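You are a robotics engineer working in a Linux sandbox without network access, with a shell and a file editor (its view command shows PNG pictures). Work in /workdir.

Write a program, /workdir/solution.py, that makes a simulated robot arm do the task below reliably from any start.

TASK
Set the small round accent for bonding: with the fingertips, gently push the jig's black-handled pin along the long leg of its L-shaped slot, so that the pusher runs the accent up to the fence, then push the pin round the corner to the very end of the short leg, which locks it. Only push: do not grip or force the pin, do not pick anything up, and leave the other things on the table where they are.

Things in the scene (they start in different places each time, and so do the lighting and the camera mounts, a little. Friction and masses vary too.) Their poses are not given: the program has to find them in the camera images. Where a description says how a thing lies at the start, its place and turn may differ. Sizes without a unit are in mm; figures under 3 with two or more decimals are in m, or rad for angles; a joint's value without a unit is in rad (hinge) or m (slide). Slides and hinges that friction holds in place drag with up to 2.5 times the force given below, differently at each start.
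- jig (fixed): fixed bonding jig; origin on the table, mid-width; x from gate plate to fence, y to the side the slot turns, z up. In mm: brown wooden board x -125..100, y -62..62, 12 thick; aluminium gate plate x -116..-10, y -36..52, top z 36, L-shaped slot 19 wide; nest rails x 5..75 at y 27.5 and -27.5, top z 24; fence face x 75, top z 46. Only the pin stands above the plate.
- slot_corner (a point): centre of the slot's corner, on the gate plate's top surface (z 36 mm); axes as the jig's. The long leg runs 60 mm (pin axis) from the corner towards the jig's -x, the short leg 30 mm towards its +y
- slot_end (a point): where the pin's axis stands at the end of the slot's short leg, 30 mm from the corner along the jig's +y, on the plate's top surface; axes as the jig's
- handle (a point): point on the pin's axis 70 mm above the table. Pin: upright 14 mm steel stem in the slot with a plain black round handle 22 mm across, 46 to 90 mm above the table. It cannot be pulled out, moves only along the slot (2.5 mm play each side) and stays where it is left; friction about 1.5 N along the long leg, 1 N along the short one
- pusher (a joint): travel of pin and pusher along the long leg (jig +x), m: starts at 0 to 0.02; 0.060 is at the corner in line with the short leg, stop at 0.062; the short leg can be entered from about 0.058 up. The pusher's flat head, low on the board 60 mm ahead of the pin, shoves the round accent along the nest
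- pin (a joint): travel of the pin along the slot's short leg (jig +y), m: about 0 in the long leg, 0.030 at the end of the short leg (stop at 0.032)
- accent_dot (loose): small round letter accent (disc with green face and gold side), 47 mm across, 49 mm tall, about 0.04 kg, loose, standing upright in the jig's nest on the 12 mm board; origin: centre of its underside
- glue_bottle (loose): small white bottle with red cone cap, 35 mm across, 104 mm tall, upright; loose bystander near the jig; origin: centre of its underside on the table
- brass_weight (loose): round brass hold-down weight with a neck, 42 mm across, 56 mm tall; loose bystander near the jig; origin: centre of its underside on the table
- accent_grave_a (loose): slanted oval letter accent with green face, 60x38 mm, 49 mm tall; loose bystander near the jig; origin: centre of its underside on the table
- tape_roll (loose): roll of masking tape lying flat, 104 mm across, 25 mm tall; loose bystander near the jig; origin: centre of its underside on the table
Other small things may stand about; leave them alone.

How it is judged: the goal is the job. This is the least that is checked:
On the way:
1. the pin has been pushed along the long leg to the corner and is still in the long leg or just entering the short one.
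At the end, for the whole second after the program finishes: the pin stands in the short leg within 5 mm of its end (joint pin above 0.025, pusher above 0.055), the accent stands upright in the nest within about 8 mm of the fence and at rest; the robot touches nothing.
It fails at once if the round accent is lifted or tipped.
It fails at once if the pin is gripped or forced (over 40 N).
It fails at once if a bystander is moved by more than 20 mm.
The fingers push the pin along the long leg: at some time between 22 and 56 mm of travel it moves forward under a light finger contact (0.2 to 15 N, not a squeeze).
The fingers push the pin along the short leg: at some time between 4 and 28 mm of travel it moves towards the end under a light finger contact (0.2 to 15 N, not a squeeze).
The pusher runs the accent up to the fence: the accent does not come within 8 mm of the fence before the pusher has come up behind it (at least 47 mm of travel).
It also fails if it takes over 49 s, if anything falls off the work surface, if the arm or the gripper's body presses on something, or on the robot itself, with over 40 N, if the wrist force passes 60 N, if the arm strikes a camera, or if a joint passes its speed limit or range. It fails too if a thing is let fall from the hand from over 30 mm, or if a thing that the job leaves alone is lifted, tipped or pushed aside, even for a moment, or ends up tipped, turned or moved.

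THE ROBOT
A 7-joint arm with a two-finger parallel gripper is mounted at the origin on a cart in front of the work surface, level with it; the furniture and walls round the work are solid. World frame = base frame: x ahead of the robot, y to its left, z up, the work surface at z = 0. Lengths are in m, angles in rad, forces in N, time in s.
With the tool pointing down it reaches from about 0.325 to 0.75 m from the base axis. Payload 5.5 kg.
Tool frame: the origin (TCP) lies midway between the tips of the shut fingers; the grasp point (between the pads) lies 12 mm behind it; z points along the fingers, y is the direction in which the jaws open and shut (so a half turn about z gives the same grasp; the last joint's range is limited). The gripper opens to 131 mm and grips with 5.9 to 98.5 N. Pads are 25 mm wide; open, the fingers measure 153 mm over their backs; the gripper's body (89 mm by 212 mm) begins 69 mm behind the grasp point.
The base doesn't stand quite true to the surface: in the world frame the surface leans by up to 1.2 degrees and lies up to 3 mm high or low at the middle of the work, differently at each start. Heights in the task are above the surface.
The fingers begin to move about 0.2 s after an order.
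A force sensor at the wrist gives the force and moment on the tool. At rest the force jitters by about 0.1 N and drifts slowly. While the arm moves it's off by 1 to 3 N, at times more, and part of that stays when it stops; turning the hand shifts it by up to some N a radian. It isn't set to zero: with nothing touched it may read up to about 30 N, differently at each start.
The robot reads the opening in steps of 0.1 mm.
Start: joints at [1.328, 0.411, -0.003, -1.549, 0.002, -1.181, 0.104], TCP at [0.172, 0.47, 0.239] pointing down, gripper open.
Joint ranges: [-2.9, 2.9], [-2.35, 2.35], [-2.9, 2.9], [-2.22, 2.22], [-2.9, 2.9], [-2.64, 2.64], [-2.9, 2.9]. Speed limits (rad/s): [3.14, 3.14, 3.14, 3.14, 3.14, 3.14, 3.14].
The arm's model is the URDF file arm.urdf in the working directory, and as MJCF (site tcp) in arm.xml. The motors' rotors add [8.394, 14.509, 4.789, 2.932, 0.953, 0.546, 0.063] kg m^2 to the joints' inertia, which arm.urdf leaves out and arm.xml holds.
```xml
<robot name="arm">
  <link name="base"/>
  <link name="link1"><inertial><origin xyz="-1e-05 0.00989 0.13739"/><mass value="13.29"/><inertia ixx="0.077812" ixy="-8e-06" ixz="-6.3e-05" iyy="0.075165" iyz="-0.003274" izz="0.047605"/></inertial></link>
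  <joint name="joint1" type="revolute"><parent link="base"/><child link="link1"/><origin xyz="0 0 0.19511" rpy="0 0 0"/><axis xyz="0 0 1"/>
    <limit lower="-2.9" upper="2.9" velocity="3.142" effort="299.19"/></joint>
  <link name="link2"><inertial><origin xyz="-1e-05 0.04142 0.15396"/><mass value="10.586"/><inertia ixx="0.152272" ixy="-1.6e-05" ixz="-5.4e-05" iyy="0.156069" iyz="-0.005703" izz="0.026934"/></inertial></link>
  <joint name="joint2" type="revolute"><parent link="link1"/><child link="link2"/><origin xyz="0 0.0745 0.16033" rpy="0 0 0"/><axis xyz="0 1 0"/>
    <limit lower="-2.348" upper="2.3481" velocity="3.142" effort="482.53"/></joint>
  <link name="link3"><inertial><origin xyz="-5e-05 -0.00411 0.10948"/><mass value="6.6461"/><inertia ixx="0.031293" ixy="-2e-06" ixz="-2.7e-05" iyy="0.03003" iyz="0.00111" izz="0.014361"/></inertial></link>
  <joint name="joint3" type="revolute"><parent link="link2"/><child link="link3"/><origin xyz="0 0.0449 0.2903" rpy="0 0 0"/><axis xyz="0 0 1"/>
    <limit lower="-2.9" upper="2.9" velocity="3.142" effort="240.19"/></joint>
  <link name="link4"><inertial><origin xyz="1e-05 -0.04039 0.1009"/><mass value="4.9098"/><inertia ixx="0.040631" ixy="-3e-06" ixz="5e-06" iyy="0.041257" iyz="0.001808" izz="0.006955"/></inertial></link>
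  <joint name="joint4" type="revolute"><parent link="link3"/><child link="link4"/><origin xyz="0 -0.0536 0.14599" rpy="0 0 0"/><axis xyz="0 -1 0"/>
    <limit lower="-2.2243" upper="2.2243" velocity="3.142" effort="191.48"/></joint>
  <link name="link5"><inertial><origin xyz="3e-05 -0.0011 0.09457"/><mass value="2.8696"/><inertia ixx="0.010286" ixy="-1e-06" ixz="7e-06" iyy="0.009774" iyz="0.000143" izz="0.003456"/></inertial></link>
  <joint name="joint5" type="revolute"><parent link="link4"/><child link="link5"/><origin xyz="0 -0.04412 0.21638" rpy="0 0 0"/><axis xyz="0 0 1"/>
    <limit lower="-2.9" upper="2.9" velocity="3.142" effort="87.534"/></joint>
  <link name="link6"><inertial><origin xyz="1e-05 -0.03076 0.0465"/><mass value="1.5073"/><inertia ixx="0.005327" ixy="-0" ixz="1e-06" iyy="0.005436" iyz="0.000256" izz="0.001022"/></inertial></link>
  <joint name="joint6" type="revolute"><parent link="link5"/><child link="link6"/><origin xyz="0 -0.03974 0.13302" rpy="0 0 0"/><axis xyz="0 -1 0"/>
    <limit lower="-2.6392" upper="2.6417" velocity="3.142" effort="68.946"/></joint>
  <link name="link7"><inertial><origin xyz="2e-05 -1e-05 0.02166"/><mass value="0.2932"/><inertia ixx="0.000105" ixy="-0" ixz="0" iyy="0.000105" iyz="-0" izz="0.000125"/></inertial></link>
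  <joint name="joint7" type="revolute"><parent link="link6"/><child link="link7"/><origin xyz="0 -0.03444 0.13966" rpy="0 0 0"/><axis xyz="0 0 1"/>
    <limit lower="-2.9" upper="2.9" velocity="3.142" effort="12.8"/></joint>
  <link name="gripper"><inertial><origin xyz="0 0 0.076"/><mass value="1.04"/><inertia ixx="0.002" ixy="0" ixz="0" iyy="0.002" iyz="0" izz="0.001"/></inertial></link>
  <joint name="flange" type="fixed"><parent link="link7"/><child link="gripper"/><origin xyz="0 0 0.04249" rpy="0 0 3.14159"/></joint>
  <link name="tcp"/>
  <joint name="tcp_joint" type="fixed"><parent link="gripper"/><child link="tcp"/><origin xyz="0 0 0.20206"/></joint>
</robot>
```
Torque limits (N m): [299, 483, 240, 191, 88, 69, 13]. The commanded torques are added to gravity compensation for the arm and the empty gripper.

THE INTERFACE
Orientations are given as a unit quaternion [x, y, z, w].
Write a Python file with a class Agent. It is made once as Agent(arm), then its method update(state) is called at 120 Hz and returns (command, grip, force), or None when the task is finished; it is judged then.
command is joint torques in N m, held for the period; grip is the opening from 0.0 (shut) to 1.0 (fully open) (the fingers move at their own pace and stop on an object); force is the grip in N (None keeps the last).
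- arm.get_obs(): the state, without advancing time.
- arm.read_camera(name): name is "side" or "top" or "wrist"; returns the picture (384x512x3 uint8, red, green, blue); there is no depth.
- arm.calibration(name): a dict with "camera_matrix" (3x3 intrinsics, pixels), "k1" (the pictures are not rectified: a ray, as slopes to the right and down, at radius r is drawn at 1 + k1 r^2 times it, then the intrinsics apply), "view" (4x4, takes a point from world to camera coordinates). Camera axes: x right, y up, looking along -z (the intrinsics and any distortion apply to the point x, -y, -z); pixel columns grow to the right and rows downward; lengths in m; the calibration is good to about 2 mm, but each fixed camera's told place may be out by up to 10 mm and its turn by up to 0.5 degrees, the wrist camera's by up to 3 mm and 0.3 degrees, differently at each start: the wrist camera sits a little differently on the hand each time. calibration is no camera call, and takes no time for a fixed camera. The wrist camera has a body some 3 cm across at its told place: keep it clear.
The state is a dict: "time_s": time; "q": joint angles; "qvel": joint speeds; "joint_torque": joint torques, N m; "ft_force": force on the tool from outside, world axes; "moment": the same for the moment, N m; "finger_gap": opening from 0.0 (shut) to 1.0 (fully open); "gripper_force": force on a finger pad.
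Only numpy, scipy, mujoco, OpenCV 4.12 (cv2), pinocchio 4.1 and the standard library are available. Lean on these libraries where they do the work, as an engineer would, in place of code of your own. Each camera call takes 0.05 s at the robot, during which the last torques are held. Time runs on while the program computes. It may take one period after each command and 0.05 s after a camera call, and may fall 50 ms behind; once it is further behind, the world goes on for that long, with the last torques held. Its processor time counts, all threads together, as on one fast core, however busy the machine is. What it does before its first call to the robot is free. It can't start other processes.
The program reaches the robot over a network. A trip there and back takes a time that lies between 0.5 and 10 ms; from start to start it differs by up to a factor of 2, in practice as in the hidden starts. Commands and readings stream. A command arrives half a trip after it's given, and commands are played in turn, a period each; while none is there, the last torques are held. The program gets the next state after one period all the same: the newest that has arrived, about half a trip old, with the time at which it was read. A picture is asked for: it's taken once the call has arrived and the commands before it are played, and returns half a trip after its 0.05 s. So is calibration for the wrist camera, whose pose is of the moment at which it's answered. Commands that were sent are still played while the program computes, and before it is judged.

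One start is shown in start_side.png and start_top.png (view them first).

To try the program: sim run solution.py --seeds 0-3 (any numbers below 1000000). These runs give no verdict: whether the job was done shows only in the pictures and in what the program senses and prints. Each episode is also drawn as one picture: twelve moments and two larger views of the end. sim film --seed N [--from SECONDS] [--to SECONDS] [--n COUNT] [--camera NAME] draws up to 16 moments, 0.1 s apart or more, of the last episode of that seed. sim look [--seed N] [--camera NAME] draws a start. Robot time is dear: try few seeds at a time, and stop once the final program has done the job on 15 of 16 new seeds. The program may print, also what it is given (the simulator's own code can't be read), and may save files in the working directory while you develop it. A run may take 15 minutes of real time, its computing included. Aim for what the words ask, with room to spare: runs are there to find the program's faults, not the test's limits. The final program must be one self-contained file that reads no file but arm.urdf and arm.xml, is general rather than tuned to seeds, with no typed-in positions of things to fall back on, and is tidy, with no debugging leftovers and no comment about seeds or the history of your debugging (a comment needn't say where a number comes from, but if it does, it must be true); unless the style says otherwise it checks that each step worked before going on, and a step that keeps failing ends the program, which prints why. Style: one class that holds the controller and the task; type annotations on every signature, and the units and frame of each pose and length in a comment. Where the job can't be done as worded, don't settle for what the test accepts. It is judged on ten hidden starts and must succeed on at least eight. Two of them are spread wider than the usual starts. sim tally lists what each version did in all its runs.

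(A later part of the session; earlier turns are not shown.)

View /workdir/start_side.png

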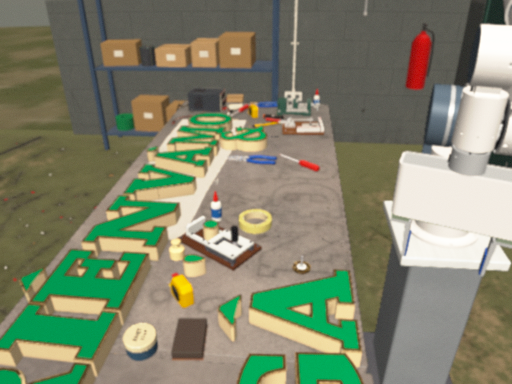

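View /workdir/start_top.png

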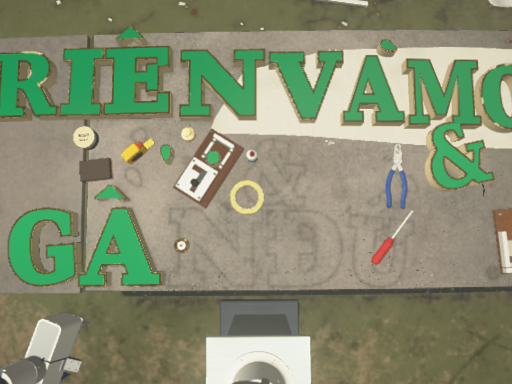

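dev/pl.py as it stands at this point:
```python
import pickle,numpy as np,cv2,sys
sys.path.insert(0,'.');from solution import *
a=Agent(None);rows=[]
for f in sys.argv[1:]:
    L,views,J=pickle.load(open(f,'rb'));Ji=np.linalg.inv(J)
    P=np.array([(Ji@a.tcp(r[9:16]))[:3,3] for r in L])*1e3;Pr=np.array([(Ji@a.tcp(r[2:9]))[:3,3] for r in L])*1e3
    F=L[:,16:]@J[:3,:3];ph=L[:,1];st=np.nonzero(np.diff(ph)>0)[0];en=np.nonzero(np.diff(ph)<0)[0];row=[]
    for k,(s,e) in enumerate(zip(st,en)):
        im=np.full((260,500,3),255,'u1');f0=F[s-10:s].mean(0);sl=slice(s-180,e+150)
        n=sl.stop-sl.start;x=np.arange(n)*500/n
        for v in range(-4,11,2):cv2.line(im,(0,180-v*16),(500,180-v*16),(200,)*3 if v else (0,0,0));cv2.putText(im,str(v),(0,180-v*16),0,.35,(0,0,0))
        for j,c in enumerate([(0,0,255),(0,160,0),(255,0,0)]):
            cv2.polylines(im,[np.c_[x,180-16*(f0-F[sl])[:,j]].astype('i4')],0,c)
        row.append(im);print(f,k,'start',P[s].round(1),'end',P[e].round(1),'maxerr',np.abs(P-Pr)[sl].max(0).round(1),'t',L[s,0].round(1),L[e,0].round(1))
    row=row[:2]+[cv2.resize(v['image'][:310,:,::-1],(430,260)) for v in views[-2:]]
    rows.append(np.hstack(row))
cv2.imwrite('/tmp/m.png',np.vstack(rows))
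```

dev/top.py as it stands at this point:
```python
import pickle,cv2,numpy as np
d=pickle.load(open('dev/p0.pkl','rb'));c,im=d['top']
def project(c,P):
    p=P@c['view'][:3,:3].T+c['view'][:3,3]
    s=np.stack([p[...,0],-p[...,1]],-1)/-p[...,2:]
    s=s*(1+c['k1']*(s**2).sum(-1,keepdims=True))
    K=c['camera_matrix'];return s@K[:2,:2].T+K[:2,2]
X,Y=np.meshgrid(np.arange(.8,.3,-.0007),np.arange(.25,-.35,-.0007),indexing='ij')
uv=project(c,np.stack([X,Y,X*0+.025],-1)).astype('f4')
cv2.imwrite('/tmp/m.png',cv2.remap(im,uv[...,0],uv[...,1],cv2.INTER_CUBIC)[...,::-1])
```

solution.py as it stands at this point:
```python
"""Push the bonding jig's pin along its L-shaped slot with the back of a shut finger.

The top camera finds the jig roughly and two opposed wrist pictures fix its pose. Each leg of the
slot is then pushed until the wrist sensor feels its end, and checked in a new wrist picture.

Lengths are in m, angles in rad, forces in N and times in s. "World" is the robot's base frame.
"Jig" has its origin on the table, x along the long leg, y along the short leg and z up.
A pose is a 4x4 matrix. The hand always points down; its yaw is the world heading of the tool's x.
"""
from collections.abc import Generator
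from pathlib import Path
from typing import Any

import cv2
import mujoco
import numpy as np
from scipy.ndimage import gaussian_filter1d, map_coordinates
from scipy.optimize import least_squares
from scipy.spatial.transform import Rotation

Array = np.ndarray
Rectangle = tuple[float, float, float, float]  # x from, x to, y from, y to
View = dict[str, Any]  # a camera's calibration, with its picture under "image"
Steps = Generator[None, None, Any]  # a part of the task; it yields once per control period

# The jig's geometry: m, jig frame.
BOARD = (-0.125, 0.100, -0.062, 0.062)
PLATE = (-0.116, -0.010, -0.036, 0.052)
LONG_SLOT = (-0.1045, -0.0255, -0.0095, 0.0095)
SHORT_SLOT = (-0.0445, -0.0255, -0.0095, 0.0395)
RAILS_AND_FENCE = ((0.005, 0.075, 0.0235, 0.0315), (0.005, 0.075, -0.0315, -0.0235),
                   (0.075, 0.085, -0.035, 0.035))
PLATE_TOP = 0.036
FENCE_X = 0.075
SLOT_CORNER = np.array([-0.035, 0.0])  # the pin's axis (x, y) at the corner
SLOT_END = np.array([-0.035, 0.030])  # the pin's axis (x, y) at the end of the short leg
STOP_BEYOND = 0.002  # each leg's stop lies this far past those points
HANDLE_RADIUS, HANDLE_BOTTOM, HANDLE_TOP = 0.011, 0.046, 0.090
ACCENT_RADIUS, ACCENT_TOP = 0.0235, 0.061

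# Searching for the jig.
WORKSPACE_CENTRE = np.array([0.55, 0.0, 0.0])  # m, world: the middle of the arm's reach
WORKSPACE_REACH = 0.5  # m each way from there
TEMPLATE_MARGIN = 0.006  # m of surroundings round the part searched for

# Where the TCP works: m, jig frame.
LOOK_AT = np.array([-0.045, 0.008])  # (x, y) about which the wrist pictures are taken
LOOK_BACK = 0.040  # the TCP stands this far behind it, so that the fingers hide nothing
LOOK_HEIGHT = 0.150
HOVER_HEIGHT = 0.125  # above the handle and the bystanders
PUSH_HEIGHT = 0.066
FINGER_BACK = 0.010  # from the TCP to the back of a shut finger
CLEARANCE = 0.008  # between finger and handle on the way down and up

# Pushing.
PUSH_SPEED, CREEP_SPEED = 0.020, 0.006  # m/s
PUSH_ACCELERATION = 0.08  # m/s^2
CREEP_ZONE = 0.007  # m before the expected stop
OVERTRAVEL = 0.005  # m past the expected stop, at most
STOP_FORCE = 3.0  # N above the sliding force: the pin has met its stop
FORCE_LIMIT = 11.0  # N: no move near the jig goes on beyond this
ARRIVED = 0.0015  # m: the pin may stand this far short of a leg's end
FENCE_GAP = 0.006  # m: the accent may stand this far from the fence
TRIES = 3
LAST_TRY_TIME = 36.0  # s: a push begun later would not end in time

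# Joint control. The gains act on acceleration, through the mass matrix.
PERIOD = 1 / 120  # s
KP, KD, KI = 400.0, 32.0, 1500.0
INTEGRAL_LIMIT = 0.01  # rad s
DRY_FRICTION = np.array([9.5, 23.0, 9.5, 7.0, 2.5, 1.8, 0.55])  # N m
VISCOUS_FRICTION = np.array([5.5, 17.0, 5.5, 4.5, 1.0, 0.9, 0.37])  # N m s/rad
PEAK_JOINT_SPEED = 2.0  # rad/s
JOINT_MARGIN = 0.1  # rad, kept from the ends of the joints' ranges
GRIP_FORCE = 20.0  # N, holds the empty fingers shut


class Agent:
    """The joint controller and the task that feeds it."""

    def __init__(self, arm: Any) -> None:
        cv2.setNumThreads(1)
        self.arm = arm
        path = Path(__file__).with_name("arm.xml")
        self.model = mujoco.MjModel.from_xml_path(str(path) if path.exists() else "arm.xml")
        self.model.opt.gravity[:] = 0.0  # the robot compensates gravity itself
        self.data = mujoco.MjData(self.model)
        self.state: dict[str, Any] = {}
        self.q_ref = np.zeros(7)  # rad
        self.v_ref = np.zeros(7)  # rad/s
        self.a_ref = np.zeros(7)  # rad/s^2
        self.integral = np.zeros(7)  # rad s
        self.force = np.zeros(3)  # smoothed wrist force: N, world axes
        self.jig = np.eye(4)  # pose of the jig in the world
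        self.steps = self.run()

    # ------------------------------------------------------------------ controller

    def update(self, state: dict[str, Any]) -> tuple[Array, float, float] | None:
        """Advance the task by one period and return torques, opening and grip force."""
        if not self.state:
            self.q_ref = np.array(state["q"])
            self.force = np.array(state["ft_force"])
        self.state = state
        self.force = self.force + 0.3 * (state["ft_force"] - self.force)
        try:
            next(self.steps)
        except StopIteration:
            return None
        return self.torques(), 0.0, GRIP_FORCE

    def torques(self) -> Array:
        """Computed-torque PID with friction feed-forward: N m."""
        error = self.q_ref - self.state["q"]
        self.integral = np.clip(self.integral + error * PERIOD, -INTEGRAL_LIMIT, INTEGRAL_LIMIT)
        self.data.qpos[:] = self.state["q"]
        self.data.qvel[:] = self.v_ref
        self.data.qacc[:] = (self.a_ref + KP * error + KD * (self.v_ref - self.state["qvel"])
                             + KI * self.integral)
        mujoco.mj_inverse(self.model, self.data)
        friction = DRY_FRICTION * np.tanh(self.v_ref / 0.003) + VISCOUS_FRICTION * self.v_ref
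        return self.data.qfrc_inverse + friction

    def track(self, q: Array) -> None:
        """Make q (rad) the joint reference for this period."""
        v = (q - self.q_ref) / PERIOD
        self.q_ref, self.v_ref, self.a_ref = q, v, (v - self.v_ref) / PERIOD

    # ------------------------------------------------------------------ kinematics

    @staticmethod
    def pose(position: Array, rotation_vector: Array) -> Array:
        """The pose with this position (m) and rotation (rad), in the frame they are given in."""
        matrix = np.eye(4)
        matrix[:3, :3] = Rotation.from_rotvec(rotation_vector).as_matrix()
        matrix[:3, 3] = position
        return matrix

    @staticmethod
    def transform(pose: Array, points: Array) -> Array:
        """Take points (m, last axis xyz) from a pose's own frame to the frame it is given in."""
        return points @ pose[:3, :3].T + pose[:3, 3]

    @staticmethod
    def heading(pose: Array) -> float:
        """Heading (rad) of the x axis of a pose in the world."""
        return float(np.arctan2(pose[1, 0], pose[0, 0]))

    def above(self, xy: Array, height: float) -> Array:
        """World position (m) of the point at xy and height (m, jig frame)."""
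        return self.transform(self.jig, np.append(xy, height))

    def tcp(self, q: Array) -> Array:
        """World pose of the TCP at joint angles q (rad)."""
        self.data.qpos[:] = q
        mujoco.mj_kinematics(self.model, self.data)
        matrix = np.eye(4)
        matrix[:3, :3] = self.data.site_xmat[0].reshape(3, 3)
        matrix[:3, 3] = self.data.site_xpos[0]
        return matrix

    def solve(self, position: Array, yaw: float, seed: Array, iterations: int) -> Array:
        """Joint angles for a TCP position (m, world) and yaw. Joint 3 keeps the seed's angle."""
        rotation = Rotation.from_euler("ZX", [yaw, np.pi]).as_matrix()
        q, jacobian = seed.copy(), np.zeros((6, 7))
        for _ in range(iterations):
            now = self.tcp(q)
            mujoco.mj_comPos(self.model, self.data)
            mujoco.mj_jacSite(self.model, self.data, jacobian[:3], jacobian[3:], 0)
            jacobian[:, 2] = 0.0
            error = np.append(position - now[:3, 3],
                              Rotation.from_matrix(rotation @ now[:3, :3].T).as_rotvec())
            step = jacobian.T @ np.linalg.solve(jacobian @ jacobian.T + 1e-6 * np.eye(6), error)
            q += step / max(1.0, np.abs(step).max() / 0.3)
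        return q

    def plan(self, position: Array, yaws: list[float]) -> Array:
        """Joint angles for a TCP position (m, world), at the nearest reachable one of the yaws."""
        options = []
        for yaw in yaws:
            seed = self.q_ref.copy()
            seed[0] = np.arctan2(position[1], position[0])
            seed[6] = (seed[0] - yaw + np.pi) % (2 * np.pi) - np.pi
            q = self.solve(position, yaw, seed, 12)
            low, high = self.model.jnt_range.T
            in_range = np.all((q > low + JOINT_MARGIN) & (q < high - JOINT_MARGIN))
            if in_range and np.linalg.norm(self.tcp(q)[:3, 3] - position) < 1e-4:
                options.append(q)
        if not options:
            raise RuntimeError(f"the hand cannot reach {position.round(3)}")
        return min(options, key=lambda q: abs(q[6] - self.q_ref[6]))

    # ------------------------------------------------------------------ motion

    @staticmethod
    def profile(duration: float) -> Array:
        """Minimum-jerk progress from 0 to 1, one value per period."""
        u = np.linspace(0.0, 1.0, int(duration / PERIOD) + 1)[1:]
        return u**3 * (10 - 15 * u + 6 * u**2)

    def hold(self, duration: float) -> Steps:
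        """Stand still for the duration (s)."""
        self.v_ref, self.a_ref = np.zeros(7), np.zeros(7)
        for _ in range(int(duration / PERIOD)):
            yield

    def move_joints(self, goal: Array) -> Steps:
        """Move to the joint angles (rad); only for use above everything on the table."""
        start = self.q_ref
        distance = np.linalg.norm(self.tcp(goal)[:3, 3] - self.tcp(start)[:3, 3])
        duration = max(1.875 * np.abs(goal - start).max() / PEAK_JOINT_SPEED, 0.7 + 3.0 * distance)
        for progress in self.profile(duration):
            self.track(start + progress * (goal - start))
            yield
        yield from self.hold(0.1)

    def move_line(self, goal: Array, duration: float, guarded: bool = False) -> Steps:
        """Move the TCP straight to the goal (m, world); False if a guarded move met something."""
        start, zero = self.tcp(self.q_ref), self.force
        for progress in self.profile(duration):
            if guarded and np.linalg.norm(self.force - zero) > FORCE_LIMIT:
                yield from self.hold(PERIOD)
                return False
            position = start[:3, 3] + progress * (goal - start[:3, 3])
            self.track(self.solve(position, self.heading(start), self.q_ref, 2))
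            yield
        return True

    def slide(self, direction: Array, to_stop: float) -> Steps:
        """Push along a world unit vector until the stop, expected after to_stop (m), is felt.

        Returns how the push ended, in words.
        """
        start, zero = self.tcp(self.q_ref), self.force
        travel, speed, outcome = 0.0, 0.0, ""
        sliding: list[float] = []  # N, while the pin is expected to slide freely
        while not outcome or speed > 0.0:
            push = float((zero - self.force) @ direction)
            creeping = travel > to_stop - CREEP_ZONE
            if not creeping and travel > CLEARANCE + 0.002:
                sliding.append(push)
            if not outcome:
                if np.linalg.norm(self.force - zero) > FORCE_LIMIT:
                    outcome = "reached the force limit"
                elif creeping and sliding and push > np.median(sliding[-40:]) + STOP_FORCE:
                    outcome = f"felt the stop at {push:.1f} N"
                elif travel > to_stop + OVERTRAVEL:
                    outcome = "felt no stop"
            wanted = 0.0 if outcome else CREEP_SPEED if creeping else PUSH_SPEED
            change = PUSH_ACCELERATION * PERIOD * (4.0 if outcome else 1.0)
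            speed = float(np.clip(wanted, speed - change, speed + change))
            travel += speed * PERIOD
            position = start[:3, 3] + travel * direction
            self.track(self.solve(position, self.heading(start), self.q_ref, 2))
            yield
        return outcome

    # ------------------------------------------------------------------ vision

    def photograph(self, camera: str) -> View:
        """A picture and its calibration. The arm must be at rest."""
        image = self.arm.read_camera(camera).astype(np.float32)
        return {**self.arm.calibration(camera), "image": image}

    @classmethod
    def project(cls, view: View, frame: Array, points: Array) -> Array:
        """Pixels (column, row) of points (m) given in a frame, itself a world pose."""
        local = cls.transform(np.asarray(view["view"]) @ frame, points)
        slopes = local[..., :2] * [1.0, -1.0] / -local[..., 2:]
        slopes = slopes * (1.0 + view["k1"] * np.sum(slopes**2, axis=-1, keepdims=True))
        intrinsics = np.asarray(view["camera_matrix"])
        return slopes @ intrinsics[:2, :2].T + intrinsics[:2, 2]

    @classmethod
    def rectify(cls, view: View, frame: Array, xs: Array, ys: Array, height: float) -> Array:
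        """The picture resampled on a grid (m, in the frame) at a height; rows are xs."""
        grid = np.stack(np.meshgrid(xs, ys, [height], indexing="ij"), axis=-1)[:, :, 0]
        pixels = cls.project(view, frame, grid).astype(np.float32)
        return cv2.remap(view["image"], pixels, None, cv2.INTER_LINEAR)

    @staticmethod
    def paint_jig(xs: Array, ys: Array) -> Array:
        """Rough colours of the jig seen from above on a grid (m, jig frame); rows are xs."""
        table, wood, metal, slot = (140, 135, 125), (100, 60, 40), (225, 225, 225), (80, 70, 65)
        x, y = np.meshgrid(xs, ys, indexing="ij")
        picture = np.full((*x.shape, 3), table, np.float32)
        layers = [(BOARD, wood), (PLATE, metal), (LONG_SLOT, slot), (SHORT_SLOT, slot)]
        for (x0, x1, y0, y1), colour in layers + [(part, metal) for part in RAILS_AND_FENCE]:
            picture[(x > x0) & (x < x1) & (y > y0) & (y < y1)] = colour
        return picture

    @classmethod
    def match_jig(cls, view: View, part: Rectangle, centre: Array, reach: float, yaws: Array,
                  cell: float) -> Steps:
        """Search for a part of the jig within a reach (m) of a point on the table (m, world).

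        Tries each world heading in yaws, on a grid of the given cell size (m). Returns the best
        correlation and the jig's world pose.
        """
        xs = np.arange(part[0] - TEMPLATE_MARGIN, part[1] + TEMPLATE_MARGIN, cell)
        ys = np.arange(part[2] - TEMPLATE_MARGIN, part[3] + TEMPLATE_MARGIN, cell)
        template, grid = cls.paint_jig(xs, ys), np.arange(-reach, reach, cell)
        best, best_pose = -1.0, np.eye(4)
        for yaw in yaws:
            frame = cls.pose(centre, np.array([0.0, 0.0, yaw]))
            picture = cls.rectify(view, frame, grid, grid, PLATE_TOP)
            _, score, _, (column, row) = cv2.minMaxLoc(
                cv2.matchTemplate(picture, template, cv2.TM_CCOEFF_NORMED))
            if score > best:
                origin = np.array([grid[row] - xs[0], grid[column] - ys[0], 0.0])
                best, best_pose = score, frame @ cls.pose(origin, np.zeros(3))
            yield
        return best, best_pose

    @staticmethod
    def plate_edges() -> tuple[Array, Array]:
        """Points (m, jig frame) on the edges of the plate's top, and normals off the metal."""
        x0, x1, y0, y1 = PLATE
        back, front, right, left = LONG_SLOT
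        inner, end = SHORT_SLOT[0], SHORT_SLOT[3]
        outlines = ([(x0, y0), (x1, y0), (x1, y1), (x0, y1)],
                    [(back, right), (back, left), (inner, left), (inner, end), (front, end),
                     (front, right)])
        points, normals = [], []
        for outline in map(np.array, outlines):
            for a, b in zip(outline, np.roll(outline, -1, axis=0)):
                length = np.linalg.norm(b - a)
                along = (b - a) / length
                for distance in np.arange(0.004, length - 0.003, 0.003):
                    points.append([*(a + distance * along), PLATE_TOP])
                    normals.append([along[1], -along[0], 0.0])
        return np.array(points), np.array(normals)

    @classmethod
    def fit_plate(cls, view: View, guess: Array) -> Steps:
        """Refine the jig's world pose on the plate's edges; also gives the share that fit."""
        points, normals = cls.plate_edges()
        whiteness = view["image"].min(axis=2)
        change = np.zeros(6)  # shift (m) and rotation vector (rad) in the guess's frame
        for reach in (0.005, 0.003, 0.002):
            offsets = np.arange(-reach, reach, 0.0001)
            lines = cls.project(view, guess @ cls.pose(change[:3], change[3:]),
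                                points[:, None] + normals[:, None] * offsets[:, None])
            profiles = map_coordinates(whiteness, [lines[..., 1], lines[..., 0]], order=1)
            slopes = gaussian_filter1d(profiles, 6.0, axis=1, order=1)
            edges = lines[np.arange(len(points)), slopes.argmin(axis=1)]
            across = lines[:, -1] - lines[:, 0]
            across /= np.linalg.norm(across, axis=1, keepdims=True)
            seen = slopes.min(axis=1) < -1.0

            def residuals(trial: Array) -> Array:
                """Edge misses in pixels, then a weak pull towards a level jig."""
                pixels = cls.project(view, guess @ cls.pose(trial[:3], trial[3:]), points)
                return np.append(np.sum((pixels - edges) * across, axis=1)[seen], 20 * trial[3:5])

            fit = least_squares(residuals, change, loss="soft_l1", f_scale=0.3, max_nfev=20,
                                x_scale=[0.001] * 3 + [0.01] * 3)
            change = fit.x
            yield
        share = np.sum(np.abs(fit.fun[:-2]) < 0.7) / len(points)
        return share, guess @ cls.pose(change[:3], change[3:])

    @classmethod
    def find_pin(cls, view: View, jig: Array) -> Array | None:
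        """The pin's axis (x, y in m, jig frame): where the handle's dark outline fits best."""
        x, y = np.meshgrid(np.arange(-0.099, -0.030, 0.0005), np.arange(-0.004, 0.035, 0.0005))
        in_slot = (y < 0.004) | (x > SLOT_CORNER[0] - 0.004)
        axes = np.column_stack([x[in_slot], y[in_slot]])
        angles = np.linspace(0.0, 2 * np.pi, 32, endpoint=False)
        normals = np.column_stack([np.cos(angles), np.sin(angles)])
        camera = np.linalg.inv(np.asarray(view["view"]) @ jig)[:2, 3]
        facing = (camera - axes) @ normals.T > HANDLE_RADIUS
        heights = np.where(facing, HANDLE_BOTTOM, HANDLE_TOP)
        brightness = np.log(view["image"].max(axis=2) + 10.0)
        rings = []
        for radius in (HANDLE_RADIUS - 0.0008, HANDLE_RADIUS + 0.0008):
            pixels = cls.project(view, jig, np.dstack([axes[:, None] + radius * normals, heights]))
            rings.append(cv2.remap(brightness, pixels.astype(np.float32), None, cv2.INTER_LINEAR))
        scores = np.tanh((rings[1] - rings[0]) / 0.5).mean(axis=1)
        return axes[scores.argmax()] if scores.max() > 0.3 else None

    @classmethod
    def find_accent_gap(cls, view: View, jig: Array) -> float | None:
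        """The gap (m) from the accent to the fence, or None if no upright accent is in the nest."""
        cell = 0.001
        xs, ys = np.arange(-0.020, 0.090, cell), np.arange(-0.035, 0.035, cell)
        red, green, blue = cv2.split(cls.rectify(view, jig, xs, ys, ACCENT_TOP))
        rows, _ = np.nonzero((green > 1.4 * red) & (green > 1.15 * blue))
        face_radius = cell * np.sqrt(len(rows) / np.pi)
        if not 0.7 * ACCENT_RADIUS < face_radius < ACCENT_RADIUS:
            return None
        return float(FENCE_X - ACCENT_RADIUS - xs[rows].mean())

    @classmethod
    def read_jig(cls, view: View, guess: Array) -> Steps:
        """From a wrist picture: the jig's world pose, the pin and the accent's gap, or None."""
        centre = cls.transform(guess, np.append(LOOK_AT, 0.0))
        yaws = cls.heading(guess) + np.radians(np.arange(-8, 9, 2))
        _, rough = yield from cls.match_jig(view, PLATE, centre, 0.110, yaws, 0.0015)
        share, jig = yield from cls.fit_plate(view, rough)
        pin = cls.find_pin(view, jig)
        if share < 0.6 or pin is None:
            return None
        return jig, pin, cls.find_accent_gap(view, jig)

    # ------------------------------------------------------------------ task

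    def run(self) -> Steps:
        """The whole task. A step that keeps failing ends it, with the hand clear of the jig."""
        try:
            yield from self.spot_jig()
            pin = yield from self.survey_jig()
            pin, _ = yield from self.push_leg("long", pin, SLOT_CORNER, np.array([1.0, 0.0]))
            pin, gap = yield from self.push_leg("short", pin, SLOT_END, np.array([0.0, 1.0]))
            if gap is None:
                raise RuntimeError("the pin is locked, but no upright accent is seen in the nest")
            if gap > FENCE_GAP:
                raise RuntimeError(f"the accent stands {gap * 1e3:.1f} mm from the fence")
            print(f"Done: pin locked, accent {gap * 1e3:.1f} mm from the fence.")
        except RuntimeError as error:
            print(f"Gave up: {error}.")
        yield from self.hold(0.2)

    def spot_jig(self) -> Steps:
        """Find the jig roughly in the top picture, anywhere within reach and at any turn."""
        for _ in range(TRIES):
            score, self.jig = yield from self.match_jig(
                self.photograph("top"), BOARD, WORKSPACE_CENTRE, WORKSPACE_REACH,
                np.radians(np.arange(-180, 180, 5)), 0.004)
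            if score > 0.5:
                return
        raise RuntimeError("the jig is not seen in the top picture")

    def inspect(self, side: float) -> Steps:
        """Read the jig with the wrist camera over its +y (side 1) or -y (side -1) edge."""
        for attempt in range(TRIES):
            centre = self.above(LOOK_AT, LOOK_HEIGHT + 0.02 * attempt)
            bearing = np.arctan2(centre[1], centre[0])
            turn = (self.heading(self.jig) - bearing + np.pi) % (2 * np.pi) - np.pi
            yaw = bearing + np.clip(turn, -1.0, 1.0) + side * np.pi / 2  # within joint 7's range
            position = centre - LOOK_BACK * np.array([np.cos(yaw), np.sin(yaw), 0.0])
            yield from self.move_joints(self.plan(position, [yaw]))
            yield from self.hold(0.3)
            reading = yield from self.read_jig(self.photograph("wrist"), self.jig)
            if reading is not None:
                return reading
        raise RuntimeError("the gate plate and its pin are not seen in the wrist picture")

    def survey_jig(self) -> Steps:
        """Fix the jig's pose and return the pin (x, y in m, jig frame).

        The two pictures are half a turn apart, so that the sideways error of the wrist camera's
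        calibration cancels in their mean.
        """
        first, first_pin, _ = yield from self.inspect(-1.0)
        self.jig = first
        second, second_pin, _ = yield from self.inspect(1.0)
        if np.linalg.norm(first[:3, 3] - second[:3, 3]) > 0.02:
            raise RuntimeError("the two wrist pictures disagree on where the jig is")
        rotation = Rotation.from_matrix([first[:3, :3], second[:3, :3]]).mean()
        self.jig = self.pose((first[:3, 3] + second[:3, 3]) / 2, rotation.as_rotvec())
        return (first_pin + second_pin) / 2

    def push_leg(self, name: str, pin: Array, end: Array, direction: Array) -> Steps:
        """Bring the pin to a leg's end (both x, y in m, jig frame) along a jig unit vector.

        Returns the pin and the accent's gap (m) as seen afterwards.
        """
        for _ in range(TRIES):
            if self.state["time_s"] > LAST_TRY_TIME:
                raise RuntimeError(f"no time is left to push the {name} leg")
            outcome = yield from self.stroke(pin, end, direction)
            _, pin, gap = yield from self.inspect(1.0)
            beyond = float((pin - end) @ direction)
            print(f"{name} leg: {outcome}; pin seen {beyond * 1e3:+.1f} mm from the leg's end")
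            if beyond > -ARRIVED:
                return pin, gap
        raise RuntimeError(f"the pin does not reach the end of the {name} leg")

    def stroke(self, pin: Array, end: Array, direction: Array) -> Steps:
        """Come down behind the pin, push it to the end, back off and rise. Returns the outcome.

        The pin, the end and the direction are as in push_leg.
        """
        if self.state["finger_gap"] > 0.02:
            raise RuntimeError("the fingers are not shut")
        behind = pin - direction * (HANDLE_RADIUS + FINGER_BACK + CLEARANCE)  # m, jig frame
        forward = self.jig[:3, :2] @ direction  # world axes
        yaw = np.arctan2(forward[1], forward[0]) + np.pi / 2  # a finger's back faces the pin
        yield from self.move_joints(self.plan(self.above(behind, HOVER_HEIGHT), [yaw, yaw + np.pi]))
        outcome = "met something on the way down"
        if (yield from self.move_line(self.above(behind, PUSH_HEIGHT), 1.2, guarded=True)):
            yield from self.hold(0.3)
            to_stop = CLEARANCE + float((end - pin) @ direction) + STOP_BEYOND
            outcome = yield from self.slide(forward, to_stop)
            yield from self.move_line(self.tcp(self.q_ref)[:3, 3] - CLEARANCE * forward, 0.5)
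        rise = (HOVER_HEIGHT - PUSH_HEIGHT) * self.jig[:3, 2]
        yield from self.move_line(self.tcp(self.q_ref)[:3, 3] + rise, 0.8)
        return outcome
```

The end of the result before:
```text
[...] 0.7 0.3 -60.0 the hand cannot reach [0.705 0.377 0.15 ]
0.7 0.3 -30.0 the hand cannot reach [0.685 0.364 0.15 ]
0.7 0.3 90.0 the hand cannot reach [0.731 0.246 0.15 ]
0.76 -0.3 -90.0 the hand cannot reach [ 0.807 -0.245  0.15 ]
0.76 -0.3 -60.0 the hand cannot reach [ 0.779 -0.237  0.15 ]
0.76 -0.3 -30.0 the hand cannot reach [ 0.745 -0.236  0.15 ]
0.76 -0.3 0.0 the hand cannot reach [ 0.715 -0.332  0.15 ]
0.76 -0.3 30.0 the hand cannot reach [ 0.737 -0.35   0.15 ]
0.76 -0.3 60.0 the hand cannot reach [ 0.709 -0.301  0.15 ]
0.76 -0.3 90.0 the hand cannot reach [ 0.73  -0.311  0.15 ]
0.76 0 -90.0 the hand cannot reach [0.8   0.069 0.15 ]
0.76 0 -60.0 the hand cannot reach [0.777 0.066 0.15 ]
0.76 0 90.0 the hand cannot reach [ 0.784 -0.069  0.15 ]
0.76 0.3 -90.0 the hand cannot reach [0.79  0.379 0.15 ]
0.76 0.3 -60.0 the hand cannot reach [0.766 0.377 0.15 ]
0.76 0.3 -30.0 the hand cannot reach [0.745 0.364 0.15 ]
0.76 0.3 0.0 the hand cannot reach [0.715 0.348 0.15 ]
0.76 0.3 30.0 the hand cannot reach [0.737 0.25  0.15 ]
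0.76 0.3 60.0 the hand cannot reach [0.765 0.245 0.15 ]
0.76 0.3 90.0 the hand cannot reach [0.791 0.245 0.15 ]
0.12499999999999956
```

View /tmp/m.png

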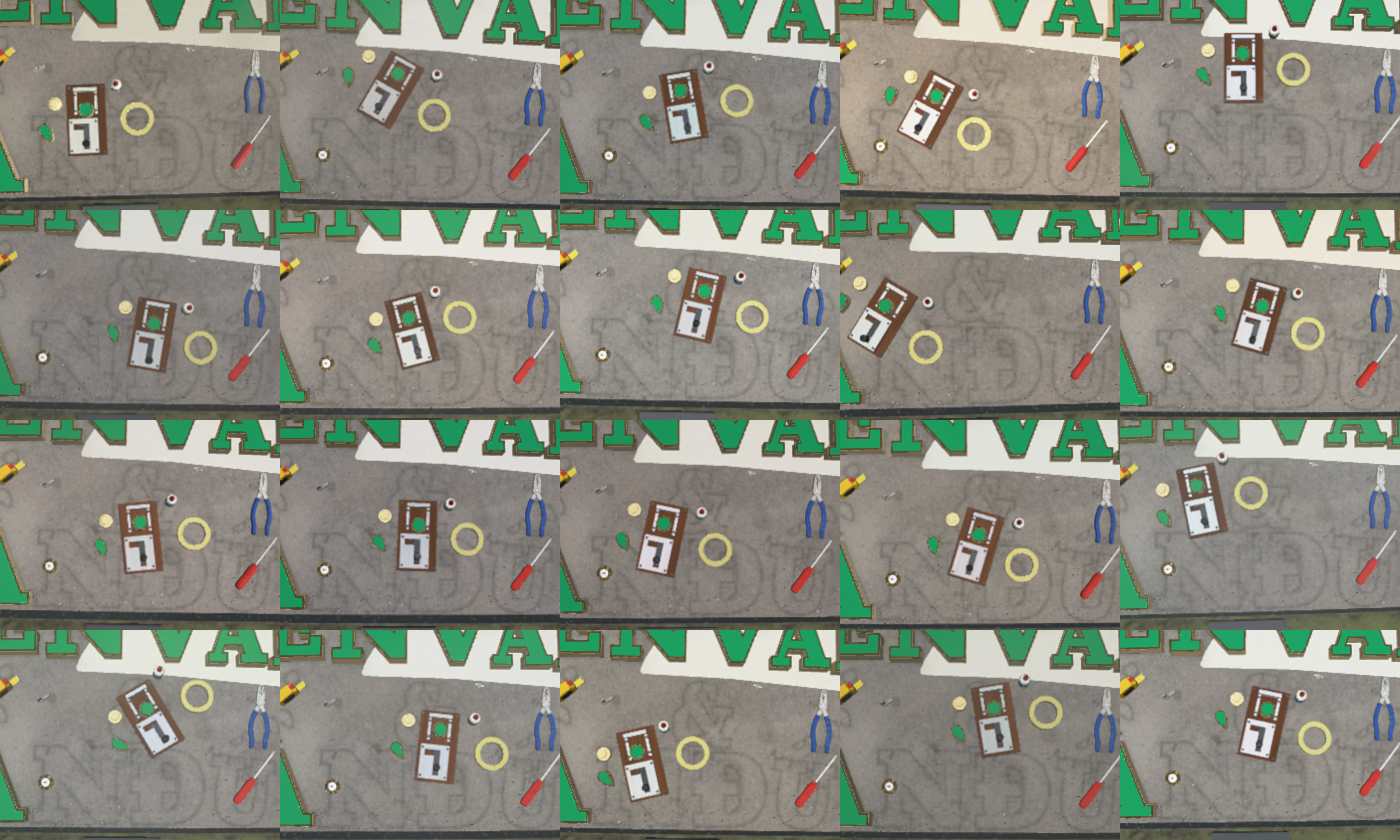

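```bash
cd /workdir; python - <<'E'
s=open('solution.py').read()
def rep(a,b):
    global s
    assert s.count(a)>=1,a
    s=s.replace(a,b)
rep("A pose is a 4x4 matrix. The hand always points down; its yaw is the world heading of the tool's x.\n",
"A pose is a 4x4 matrix. The hand points down, leaning a little at the edges of the arm's reach;\nits yaw is the world heading of the tool's x before that lean.\n")
rep("# Pushing.\n","""# Nearer to or farther from the base axis than this, the hand leans to keep the elbow in range.
UPRIGHT_RADII = (0.385, 0.730)  # m, world
HAND_LENGTH = 0.384  # m, from joint 6 to the TCP

# Pushing.
""")
rep("        self.integral = np.zeros(7)  # rad s\n","        self.integral = np.zeros(7)  # rad s\n        self.yaw = 0.0  # of the hand, as last ordered: rad, world\n")
rep('''    def solve(self''','''    @staticmethod
    def lean(position: Array) -> Array:
        """The hand's lean (rotation vector: rad, world) with the TCP at a position (m, world)."""
        radius, blend = np.hypot(position[0], position[1]), 0.008
        inside, outside = blend * np.logaddexp(
            0.0, np.array([UPRIGHT_RADII[0] - radius, radius - UPRIGHT_RADII[1]]) / blend)
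        return (inside - outside) / HAND_LENGTH * np.array([-position[1], position[0], 0]) / radius

    def solve(self''')
rep('''        rotation = Rotation.from_euler("ZX", [yaw, np.pi]).as_matrix()
''','''        down = Rotation.from_euler("ZX", [yaw, np.pi])
        rotation = (Rotation.from_rotvec(self.lean(position)) * down).as_matrix()
''')
rep('''yaws: list[float]) -> Array:
        """Joint angles for a TCP position (m, world), at the nearest reachable one of the yaws."""''','''yaws: list[float]) -> tuple[Array, float]:
        """Joint angles for a TCP position (m, world), and the nearest of the yaws that serves."""''')
rep("options.append(q)","options.append((q, yaw))")
rep("key=lambda q: abs(q[6] - self.q_ref[6])","key=lambda option: abs(option[0][6] - self.q_ref[6])")
rep('''    def move_joints(self, goal: Array) -> Steps:
        """Move to the joint angles (rad); only for use above everything on the table."""
        start = self.q_ref
        distance = np.linalg.norm(self.tcp(goal)[:3, 3] - self.tcp(start)[:3, 3])
''','''    def move_free(self, position: Array, yaws: list[float]) -> Steps:
        """Move in joint space to a TCP position (m, world) above everything on the table."""
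        start = self.q_ref
        goal, self.yaw = self.plan(position, yaws)
        distance = np.linalg.norm(position - self.tcp(start)[:3, 3])
''')
rep("start, zero = self.tcp(self.q_ref), self.force","start, zero = self.tcp(self.q_ref)[:3, 3], self.force")
rep('''            position = start[:3, 3] + progress * (goal - start[:3, 3])
            self.track(self.solve(position, self.heading(start), self.q_ref, 2))
''','''            self.track(self.solve(start + progress * (goal - start), self.yaw, self.q_ref, 2))
''')
rep('''            position = start[:3, 3] + travel * direction
            self.track(self.solve(position, self.heading(start), self.q_ref, 2))
''','''            self.track(self.solve(start + travel * direction, self.yaw, self.q_ref, 2))
''')
rep("self.move_joints(self.plan(position, [yaw]))","self.move_free(position, [yaw])")
a=s.index("        behind = pin - direction");b=s.index("        outcome = \"met")
s=s[:a]+'''        # A leaning finger overhangs its tip, and so needs more room.
        lean = np.linalg.norm(self.lean(self.above(pin - 0.03 * direction, PUSH_HEIGHT)))
        room = CLEARANCE + lean * (HANDLE_TOP - PUSH_HEIGHT)
        behind = pin - direction * (HANDLE_RADIUS + FINGER_BACK + room)  # m, jig frame
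        forward = self.jig[:3, :2] @ direction  # world axes
        yaw = np.arctan2(forward[1], forward[0]) + np.pi / 2  # a finger's back faces the pin
        yield from self.move_free(self.above(behind, HOVER_HEIGHT), [yaw, yaw + np.pi])
        for xy in (behind, end):
            self.plan(self.above(xy, PUSH_HEIGHT), [self.yaw])  # raises if out of reach
'''+s[b:]
rep("to_stop = CLEARANCE + float","to_stop = room + float")
open('solution.py','w').write(s)
E
cat > dev/reach.py <<'E'
import sys;sys.path.insert(0,'.');from solution import *
def run(g):
    try:
        while 1: next(g)
    except StopIteration as e: return e.value
A=Agent
for x in [.42,.46,.5,.6,.72]:
  for y in [-.28,0,.28]:
    for yaw in np.radians([-60,0,45]):
      a=A(None);a.state={'finger_gap':0};Q=[];V=[];Ac=[]
      a.jig=A.pose(np.array([x,y,0]),np.array([0.01,0.015,yaw]));a.q_ref=np.array([1.328,.411,-.003,-1.549,.002,-1.181,.104])
      def tr(q): A.track(a,q);Q.append(q);V.append(a.v_ref);Ac.append(a.a_ref)
      def rj(*_): return 1;yield
      a.track=tr;a.read_jig=rj;a.photograph=lambda c:0
      try:
        run(a.inspect(-1));run(a.inspect(1))
        run(a.stroke(np.array([-.095,0]),SLOT_CORNER,np.array([1.,0])));run(a.inspect(1))
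        run(a.stroke(np.array([-.033,0]),SLOT_END,np.array([0,1.])));run(a.inspect(1))
        print(x,y,np.degrees(yaw).round(),np.abs(Q).max(0).round(2),np.abs(V).max().round(2),np.abs(Ac).max().round(1),round(len(Q)/120,1))
      except RuntimeError as e: print(x,y,np.degrees(yaw).round(),e)
E
python dev/reach.py
cat > dev/scan.py <<'E'
import sys,subprocess,pickle;sys.path.insert(0,'.');from solution import *
def run(g):
    try:
        while 1: next(g)
    except StopIteration as e: return e.value
top=pickle.load(open('dev/p0.pkl','rb'))['top'][0]
for s in range(40,100):
    p=subprocess.run(f'sim look --seed {s} --camera top',shell=True,capture_output=True,text=True).stdout.split()[-1]
    sc,J=run(Agent.match_jig({**top,'image':cv2.imread(p)[...,::-1].astype('f4')},BOARD,WORKSPACE_CENTRE,.5,np.radians(np.arange(-180,180,5)),.004));print(s,round(sc,2),J[:2,3].round(2),np.degrees(Agent.heading(J)).round(),'r',np.hypot(*Agent.transform(J,np.array([-.124,0,0]))[:2]).round(3))
E
python dev/scan.py
```

```text
0.42 -0.28 -60.0 [1.33 0.61 0.   2.07 0.   1.18 2.26] 2.01 4.2 24.5
0.42 -0.28 0.0 [1.33 0.63 0.   2.04 0.   1.18 2.2 ] 2.01 4.2 24.5
0.42 -0.28 45.0 [1.33 0.69 0.   1.81 0.   1.18 2.51] 2.01 5.7 26.9
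0.42 0 -60.0 [1.33 0.51 0.   2.11 0.01 1.18 2.74] 2.01 4.7 23.7
0.42 0 0.0 [1.33 0.48 0.   2.11 0.05 1.18 1.83] 2.01 4.2 24.1
0.42 0 45.0 [1.33 0.52 0.   2.11 0.03 1.18 2.51] 2.01 4.1 24.0
0.42 0.28 -60.0 [1.33 0.68 0.   1.82 0.   1.18 2.7 ] 2.0 7.7 22.6
0.42 0.28 0.0 [1.33 0.62 0.   2.04 0.   1.18 2.39] 2.01 4.2 23.7
0.42 0.28 45.0 [1.33 0.61 0.   2.1  0.01 1.18 1.75] 2.01 4.2 23.2
0.46 -0.28 -60.0 [1.33 0.67 0.   1.96 0.   1.18 2.29] 2.01 4.2 24.5
0.46 -0.28 0.0 [1.33 0.68 0.   1.95 0.   1.18 2.15] 2.01 4.2 24.5
0.46 -0.28 45.0 [1.33 0.74 0.   1.71 0.   1.18 2.52] 2.01 5.5 27.1
0.46 0 -60.0 [1.33 0.57 0.   2.03 0.   1.18 2.72] 2.01 4.7 23.6
0.46 0 0.0 [1.33 0.53 0.   2.11 0.03 1.18 1.81] 2.0 4.2 24.0
0.46 0 45.0 [1.33 0.58 0.   2.1  0.01 1.18 2.46] 2.0 4.1 23.9
0.46 0.28 -60.0 [1.33 0.73 0.   1.72 0.   1.18 2.7 ] 2.01 7.5 22.6
0.46 0.28 0.0 [1.33 0.67 0.   1.95 0.   1.18 2.33] 2.01 4.2 23.6
0.46 0.28 45.0 [1.33 0.66 0.   2.01 0.   1.18 1.79] 2.01 4.2 23.2
0.5 -0.28 -60.0 [1.33 0.73 0.   1.85 0.   1.18 2.31] 2.01 4.2 24.5
0.5 -0.28 0.0 [1.33 0.74 0.   1.85 0.   1.18 2.1 ] 2.0 4.2 24.6
0.5 -0.28 45.0 [1.33 0.8  0.   1.6  0.   1.18 2.52] 2.01 5.3 27.3
0.5 0 -60.0 [1.33 0.64 0.   1.91 0.   1.18 2.71] 2.0 4.6 23.6
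0.5 0 0.0 [1.33 0.59 0.   2.1  0.01 1.18 1.79] 2.0 4.2 23.9
0.5 0 45.0 [1.33 0.64 0.   2.   0.   1.18 2.44] 2.01 4.1 23.9
0.5 0.28 -60.0 [1.33 0.79 0.   1.6  0.   1.18 2.69] 2.01 7.2 22.7
0.5 0.28 0.0 [1.33 0.73 0.   1.85 0.   1.18 2.28] 2.01 4.2 23.6
0.5 0.28 45.0 [1.33 0.72 0.   1.9  0.   1.18 1.83] 2.01 4.2 23.3
0.6 -0.28 -60.0 [1.33 0.9  0.   1.55 0.   1.25 2.36] 2.01 4.2 24.6
0.6 -0.28 0.0 [1.33 0.9  0.   1.57 0.   1.2  2.01] 2.01 4.2 24.7
0.6 -0.28 45.0 [1.33 0.98 0.   1.55 0.   1.29 2.53] 2.01 5.0 27.7
0.6 0 -60.0 [1.33 0.81 0.   1.58 0.   1.18 2.69] 2.01 4.6 23.7
0.6 0 0.0 [1.33 0.75 0.   1.83 0.   1.18 1.75] 2.01 4.2 24.0
0.6 0 45.0 [1.33 0.81 0.   1.68 0.   1.18 2.43] 2.01 4.2 24.0
0.6 0.28 -60.0 [1.33 0.97 0.   1.55 0.   1.37 2.68] 2.01 6.6 22.8
0.6 0.28 0.0 [1.33 0.89 0.   1.57 0.   1.22 2.18] 2.01 4.2 23.5
0.6 0.28 45.0 [1.33 0.9  0.   1.59 0.   1.19 1.91] 2.01 4.2 23.5
0.72 -0.28 -60.0 [1.33 1.12 0.   1.55 0.01 1.42 2.4 ] 2.01 4.2 24.9
0.72 -0.28 0.0 [1.33 1.12 0.   1.55 0.   1.42 1.93] 2.01 4.2 24.9
0.72 -0.28 45.0 [1.33 1.12 0.   1.55 0.01 1.41 2.53] 2.0 4.7 28.3
0.72 0 -60.0 [1.33 1.08 0.   1.55 0.   1.43 2.67] 2.01 4.5 24.0
0.72 0 0.0 [1.33 1.   0.   1.55 0.   1.3  1.72] 2.0 4.2 24.2
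0.72 0 45.0 [1.33 1.08 0.   1.55 0.   1.41 2.41] 2.01 4.2 24.2
0.72 0.28 -60.0 [1.33 1.12 0.   1.55 0.01 1.43 2.67] 2.01 6.1 23.1
0.72 0.28 0.0 [1.33 1.12 0.   1.55 0.   1.42 2.09] 2.01 4.2 23.8
0.72 0.28 45.0 [1.33 1.12 0.   1.55 0.   1.42 1.98] 2.01 4.2 23.9
40 0.77 [0.58 0.09] -30.0 r 0.497
41 0.76 [0.6  0.14] 20.0 r 0.497
42 0.78 [ 0.52 -0.07] 10.0 r 0.404
43 0.8 [ 0.6  -0.08] 25.0 r 0.501
44 0.8 [ 0.54 -0.  ] 35.0 r 0.445
45 0.79 [ 0.53 -0.06] 20.0 r 0.427
46 0.73 [0.7 0. ] 10.0 r 0.581
47 0.73 [0.7  0.14] -25.0 r 0.615
48 0.8 [ 0.52 -0.01] 15.0 r 0.398
49 0.77 [0.65 0.12] 5.0 r 0.538
50 0.77 [0.6  0.17] 30.0 r 0.504
51 0.78 [ 0.59 -0.01] -20.0 r 0.473
52 0.78 [0.57 0.08] -35.0 r 0.489
53 0.78 [0.69 0.18] 30.0 r 0.59
54 0.7 [ 0.7  -0.02] 5.0 r 0.58
55 0.77 [0.57 0.09] -20.0 r 0.472
56 0.7 [ 0.69 -0.  ] 20.0 r 0.58
57 0.79 [0.52 0.07] -10.0 r 0.404
58 0.81 [0.6  0.04] -20.0 r 0.494
59 0.76 [0.56 0.23] -10.0 r 0.505
60 0.78 [ 0.51 -0.11] 35.0 r 0.446
61 0.76 [ 0.67 -0.03] 15.0 r 0.558
62 0.8 [0.6  0.01] -15.0 r 0.485
63 0.79 [0.6  0.14] 0.0 r 0.496
64 0.76 [0.53 0.1 ] -15.0 r 0.429
65 0.8 [0.5  0.15] -20.0 r 0.427
66 0.81 [0.65 0.  ] 10.0 r 0.529
67 0.8 [ 0.57 -0.01] -15.0 r 0.453
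68 0.77 [0.63 0.13] 5.0 r 0.524
69 0.8 [0.57 0.05] 15.0 r 0.448
70 0.79 [0.65 0.13] 30.0 r 0.547
71 0.78 [0.69 0.14] 10.0 r 0.577
72 0.78 [ 0.63 -0.13] -25.0 r 0.528
73 0.79 [0.59 0.08] 35.0 r 0.486
74 0.77 [0.56 0.13] 10.0 r 0.454
75 0.7 [ 0.66 -0.13] 15.0 r 0.565
76 0.76 [0.58 0.19] 15.0 r 0.483
77 0.79 [ 0.63 -0.07] -10.0 r 0.514
78 0.76 [0.58 0.09] 20.0 r 0.466
79 0.79 [ 0.56 -0.03] -35.0 r 0.464
80 0.77 [ 0.62 -0.07] 5.0 r 0.505
81 0.76 [ 0.69 -0.14] 10.0 r 0.591
82 0.72 [0.7 0.1] 35.0 r 0.599
83 0.77 [ 0.68 -0.1 ] -15.0 r 0.56
84 0.77 [0.59 0.1 ] 25.0 r 0.481
85 0.76 [ 0.68 -0.09] 0.0 r 0.56
86 0.78 [ 0.6  -0.14] -10.0 r 0.49
87 0.81 [0.59 0.02] 0.0 r 0.469
88 0.76 [0.59 0.19] 10.0 r 0.497
89 0.78 [0.51 0.07] -35.0 r 0.431
90 0.78 [ 0.66 -0.02] -5.0 r 0.536
91 0.74 [0.67 0.17] -15.0 r 0.587
92 0.8 [0.65 0.02] -10.0 r 0.533
93 0.8 [ 0.56 -0.  ] -5.0 r 0.438
94 0.78 [0.59 0.1 ] -35.0 r 0.522
95 0.73 [0.63 0.15] -10.0 r 0.536
96 0.79 [ 0.55 -0.01] 0.0 r 0.425
97 0.79 [ 0.59 -0.  ] 35.0 r 0.499
98 0.79 [0.52 0.11] -15.0 r 0.429
99 0.77 [0.64 0.09] 30.0 r 0.536
```

```bash
cd /workdir; rm dev/r_*; cat solution.py dev/tail.py > logged.py; cat >> logged.py <<'E'
UPRIGHT_RADII=(0.445,0.73)
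_B=Agent
class Agent(_B):
    n=0
    def slide(s,d,t):
        s.n+=1
        return (yield from super().slide(d,t-.012 if s.n==1 else t))
E
sim run logged.py --seeds 33; python dev/pl.py dev/r_*.pkl
```

View /tmp/m.png

```text
seed 33: ran (34.76 s, 0.05 s of it while the program computed)
  peaks (forces smoothed over 0.04 s; joint_speed as a share of its limit): {'wrist_N': 11.13, 'joint_speed': 0.64}
  printed:
    long leg: felt no stop; pin seen -6.0 mm from the leg's end
    long leg: reached the force limit; pin seen +2.0 mm from the leg's end
    short leg: felt the stop at 5.5 N; pin seen +1.5 mm from the leg's end
    Done: pin locked, accent 2.3 mm from the fence.
    dev/r_0.543_-0.033.pkl -17.2
seed 33 drawn, picture: /workdir/pics/film_6_33.png
1 run
dev/r_0.543_-0.033.pkl 0 start [-112.5    0.6   66.1] end [-60.8   0.2  66. ] maxerr [1.9 1.3 0.7] t 9.8 13.8
dev/r_0.543_-0.033.pkl 1 start [-70.   -0.   66.1] end [-52.6  -0.9  65.8] maxerr [3.7 1.5 0.7] t 18.9 21.0
dev/r_0.543_-0.033.pkl 2 start [-32.7 -31.4  66.3] end [-33.1  12.1  66. ] maxerr [1.4 1.6 0.8] t 26.8 29.9
```

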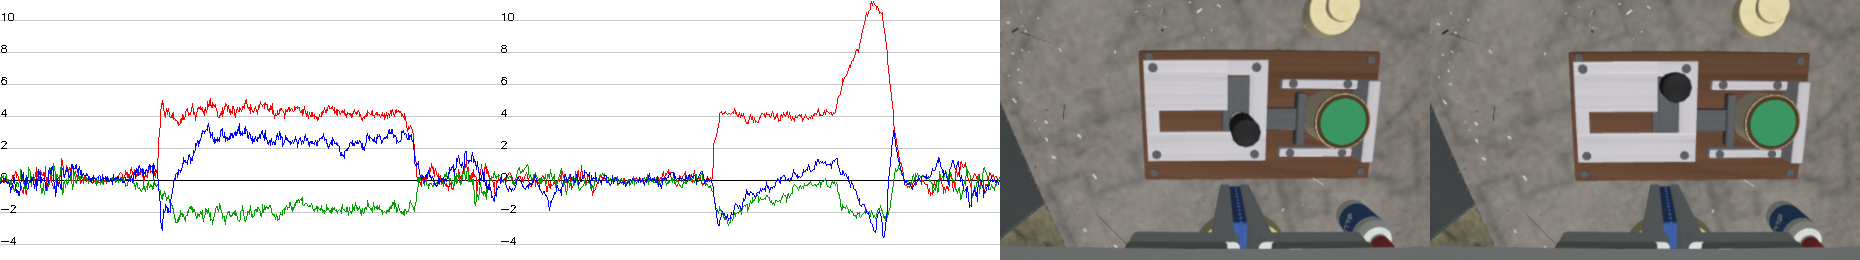

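```bash
cd /workdir; python - <<'E'
s=open('solution.py').read()
def rep(a,b):
    global s
    assert s.count(a)==1,a
    s=s.replace(a,b)
rep('''            if not outcome:
''','''            level = np.median(sliding[-40:]) if len(sliding) >= 40 else MOST_SLIDING_FORCE
            if not outcome:
''')
rep("creeping and sliding and push > np.median(sliding[-40:]) + STOP_FORCE","creeping and push > level + STOP_FORCE")
rep("STOP_FORCE = 3.0","MOST_SLIDING_FORCE = 4.5  # N, assumed when a stroke is too short to measure it\nSTOP_FORCE = 3.0")
rep("ARRIVED = 0.0015","ARRIVED = 0.001")
rep("FORCE_LIMIT = 11.0  # N: no move near the jig goes on beyond this","FORCE_LIMIT = 11.0  # N: a descent or a push stops at this force")
open('solution.py','w').write(s)
E
awk 'length>100' solution.py; for s in 28 37 59 82; do sim run solution.py --seeds $s; done
```

```text
seed 28: ran (27.84 s, 0.1 s of it while the program computed)
  peaks (forces smoothed over 0.04 s; joint_speed as a share of its limit): {'wrist_N': 7.63, 'joint_speed': 0.64}
  printed:
    long leg: felt the stop at 7.0 N; pin seen +2.0 mm from the leg's end
    short leg: felt the stop at 4.7 N; pin seen +1.5 mm from the leg's end
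    Done: pin locked, accent 2.4 mm from the fence.
seed 28 drawn, picture: /workdir/pics/film_7_28.png
1 run
seed 37: ran (27.37 s, 0.15 s of it while the program computed)
  peaks (forces smoothed over 0.04 s; joint_speed as a share of its limit): {'wrist_N': 7.12, 'joint_speed': 0.64}
  printed:
    long leg: felt the stop at 6.2 N; pin seen +2.0 mm from the leg's end
    short leg: felt the stop at 5.8 N; pin seen +2.0 mm from the leg's end
    Done: pin locked, accent 2.1 mm from the fence.
seed 37 drawn, picture: /workdir/pics/film_8_37.png
1 run
seed 59: ran (27.56 s, 0.15 s of it while the program computed)
  peaks (forces smoothed over 0.04 s; joint_speed as a share of its limit): {'wrist_N': 8.61, 'joint_speed': 0.64}
  printed:
    long leg: felt the stop at 6.8 N; pin seen +1.5 mm from the leg's end
    short leg: felt the stop at 5.6 N; pin seen +2.0 mm from the leg's end
    Done: pin locked, accent 2.2 mm from the fence.
seed 59 drawn, picture: /workdir/pics/film_9_59.png
1 run
seed 82: ran (27.61 s)
  peaks (forces smoothed over 0.04 s; joint_speed as a share of its limit): {'wrist_N': 6.91, 'joint_speed': 0.64}
  printed:
    long leg: felt the stop at 6.4 N; pin seen +2.0 mm from the leg's end
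    short leg: felt the stop at 5.3 N; pin seen +1.5 mm from the leg's end
    Done: pin locked, accent 2.5 mm from the fence.
seed 82 drawn, picture: /workdir/pics/film_10_82.png
1 run
```

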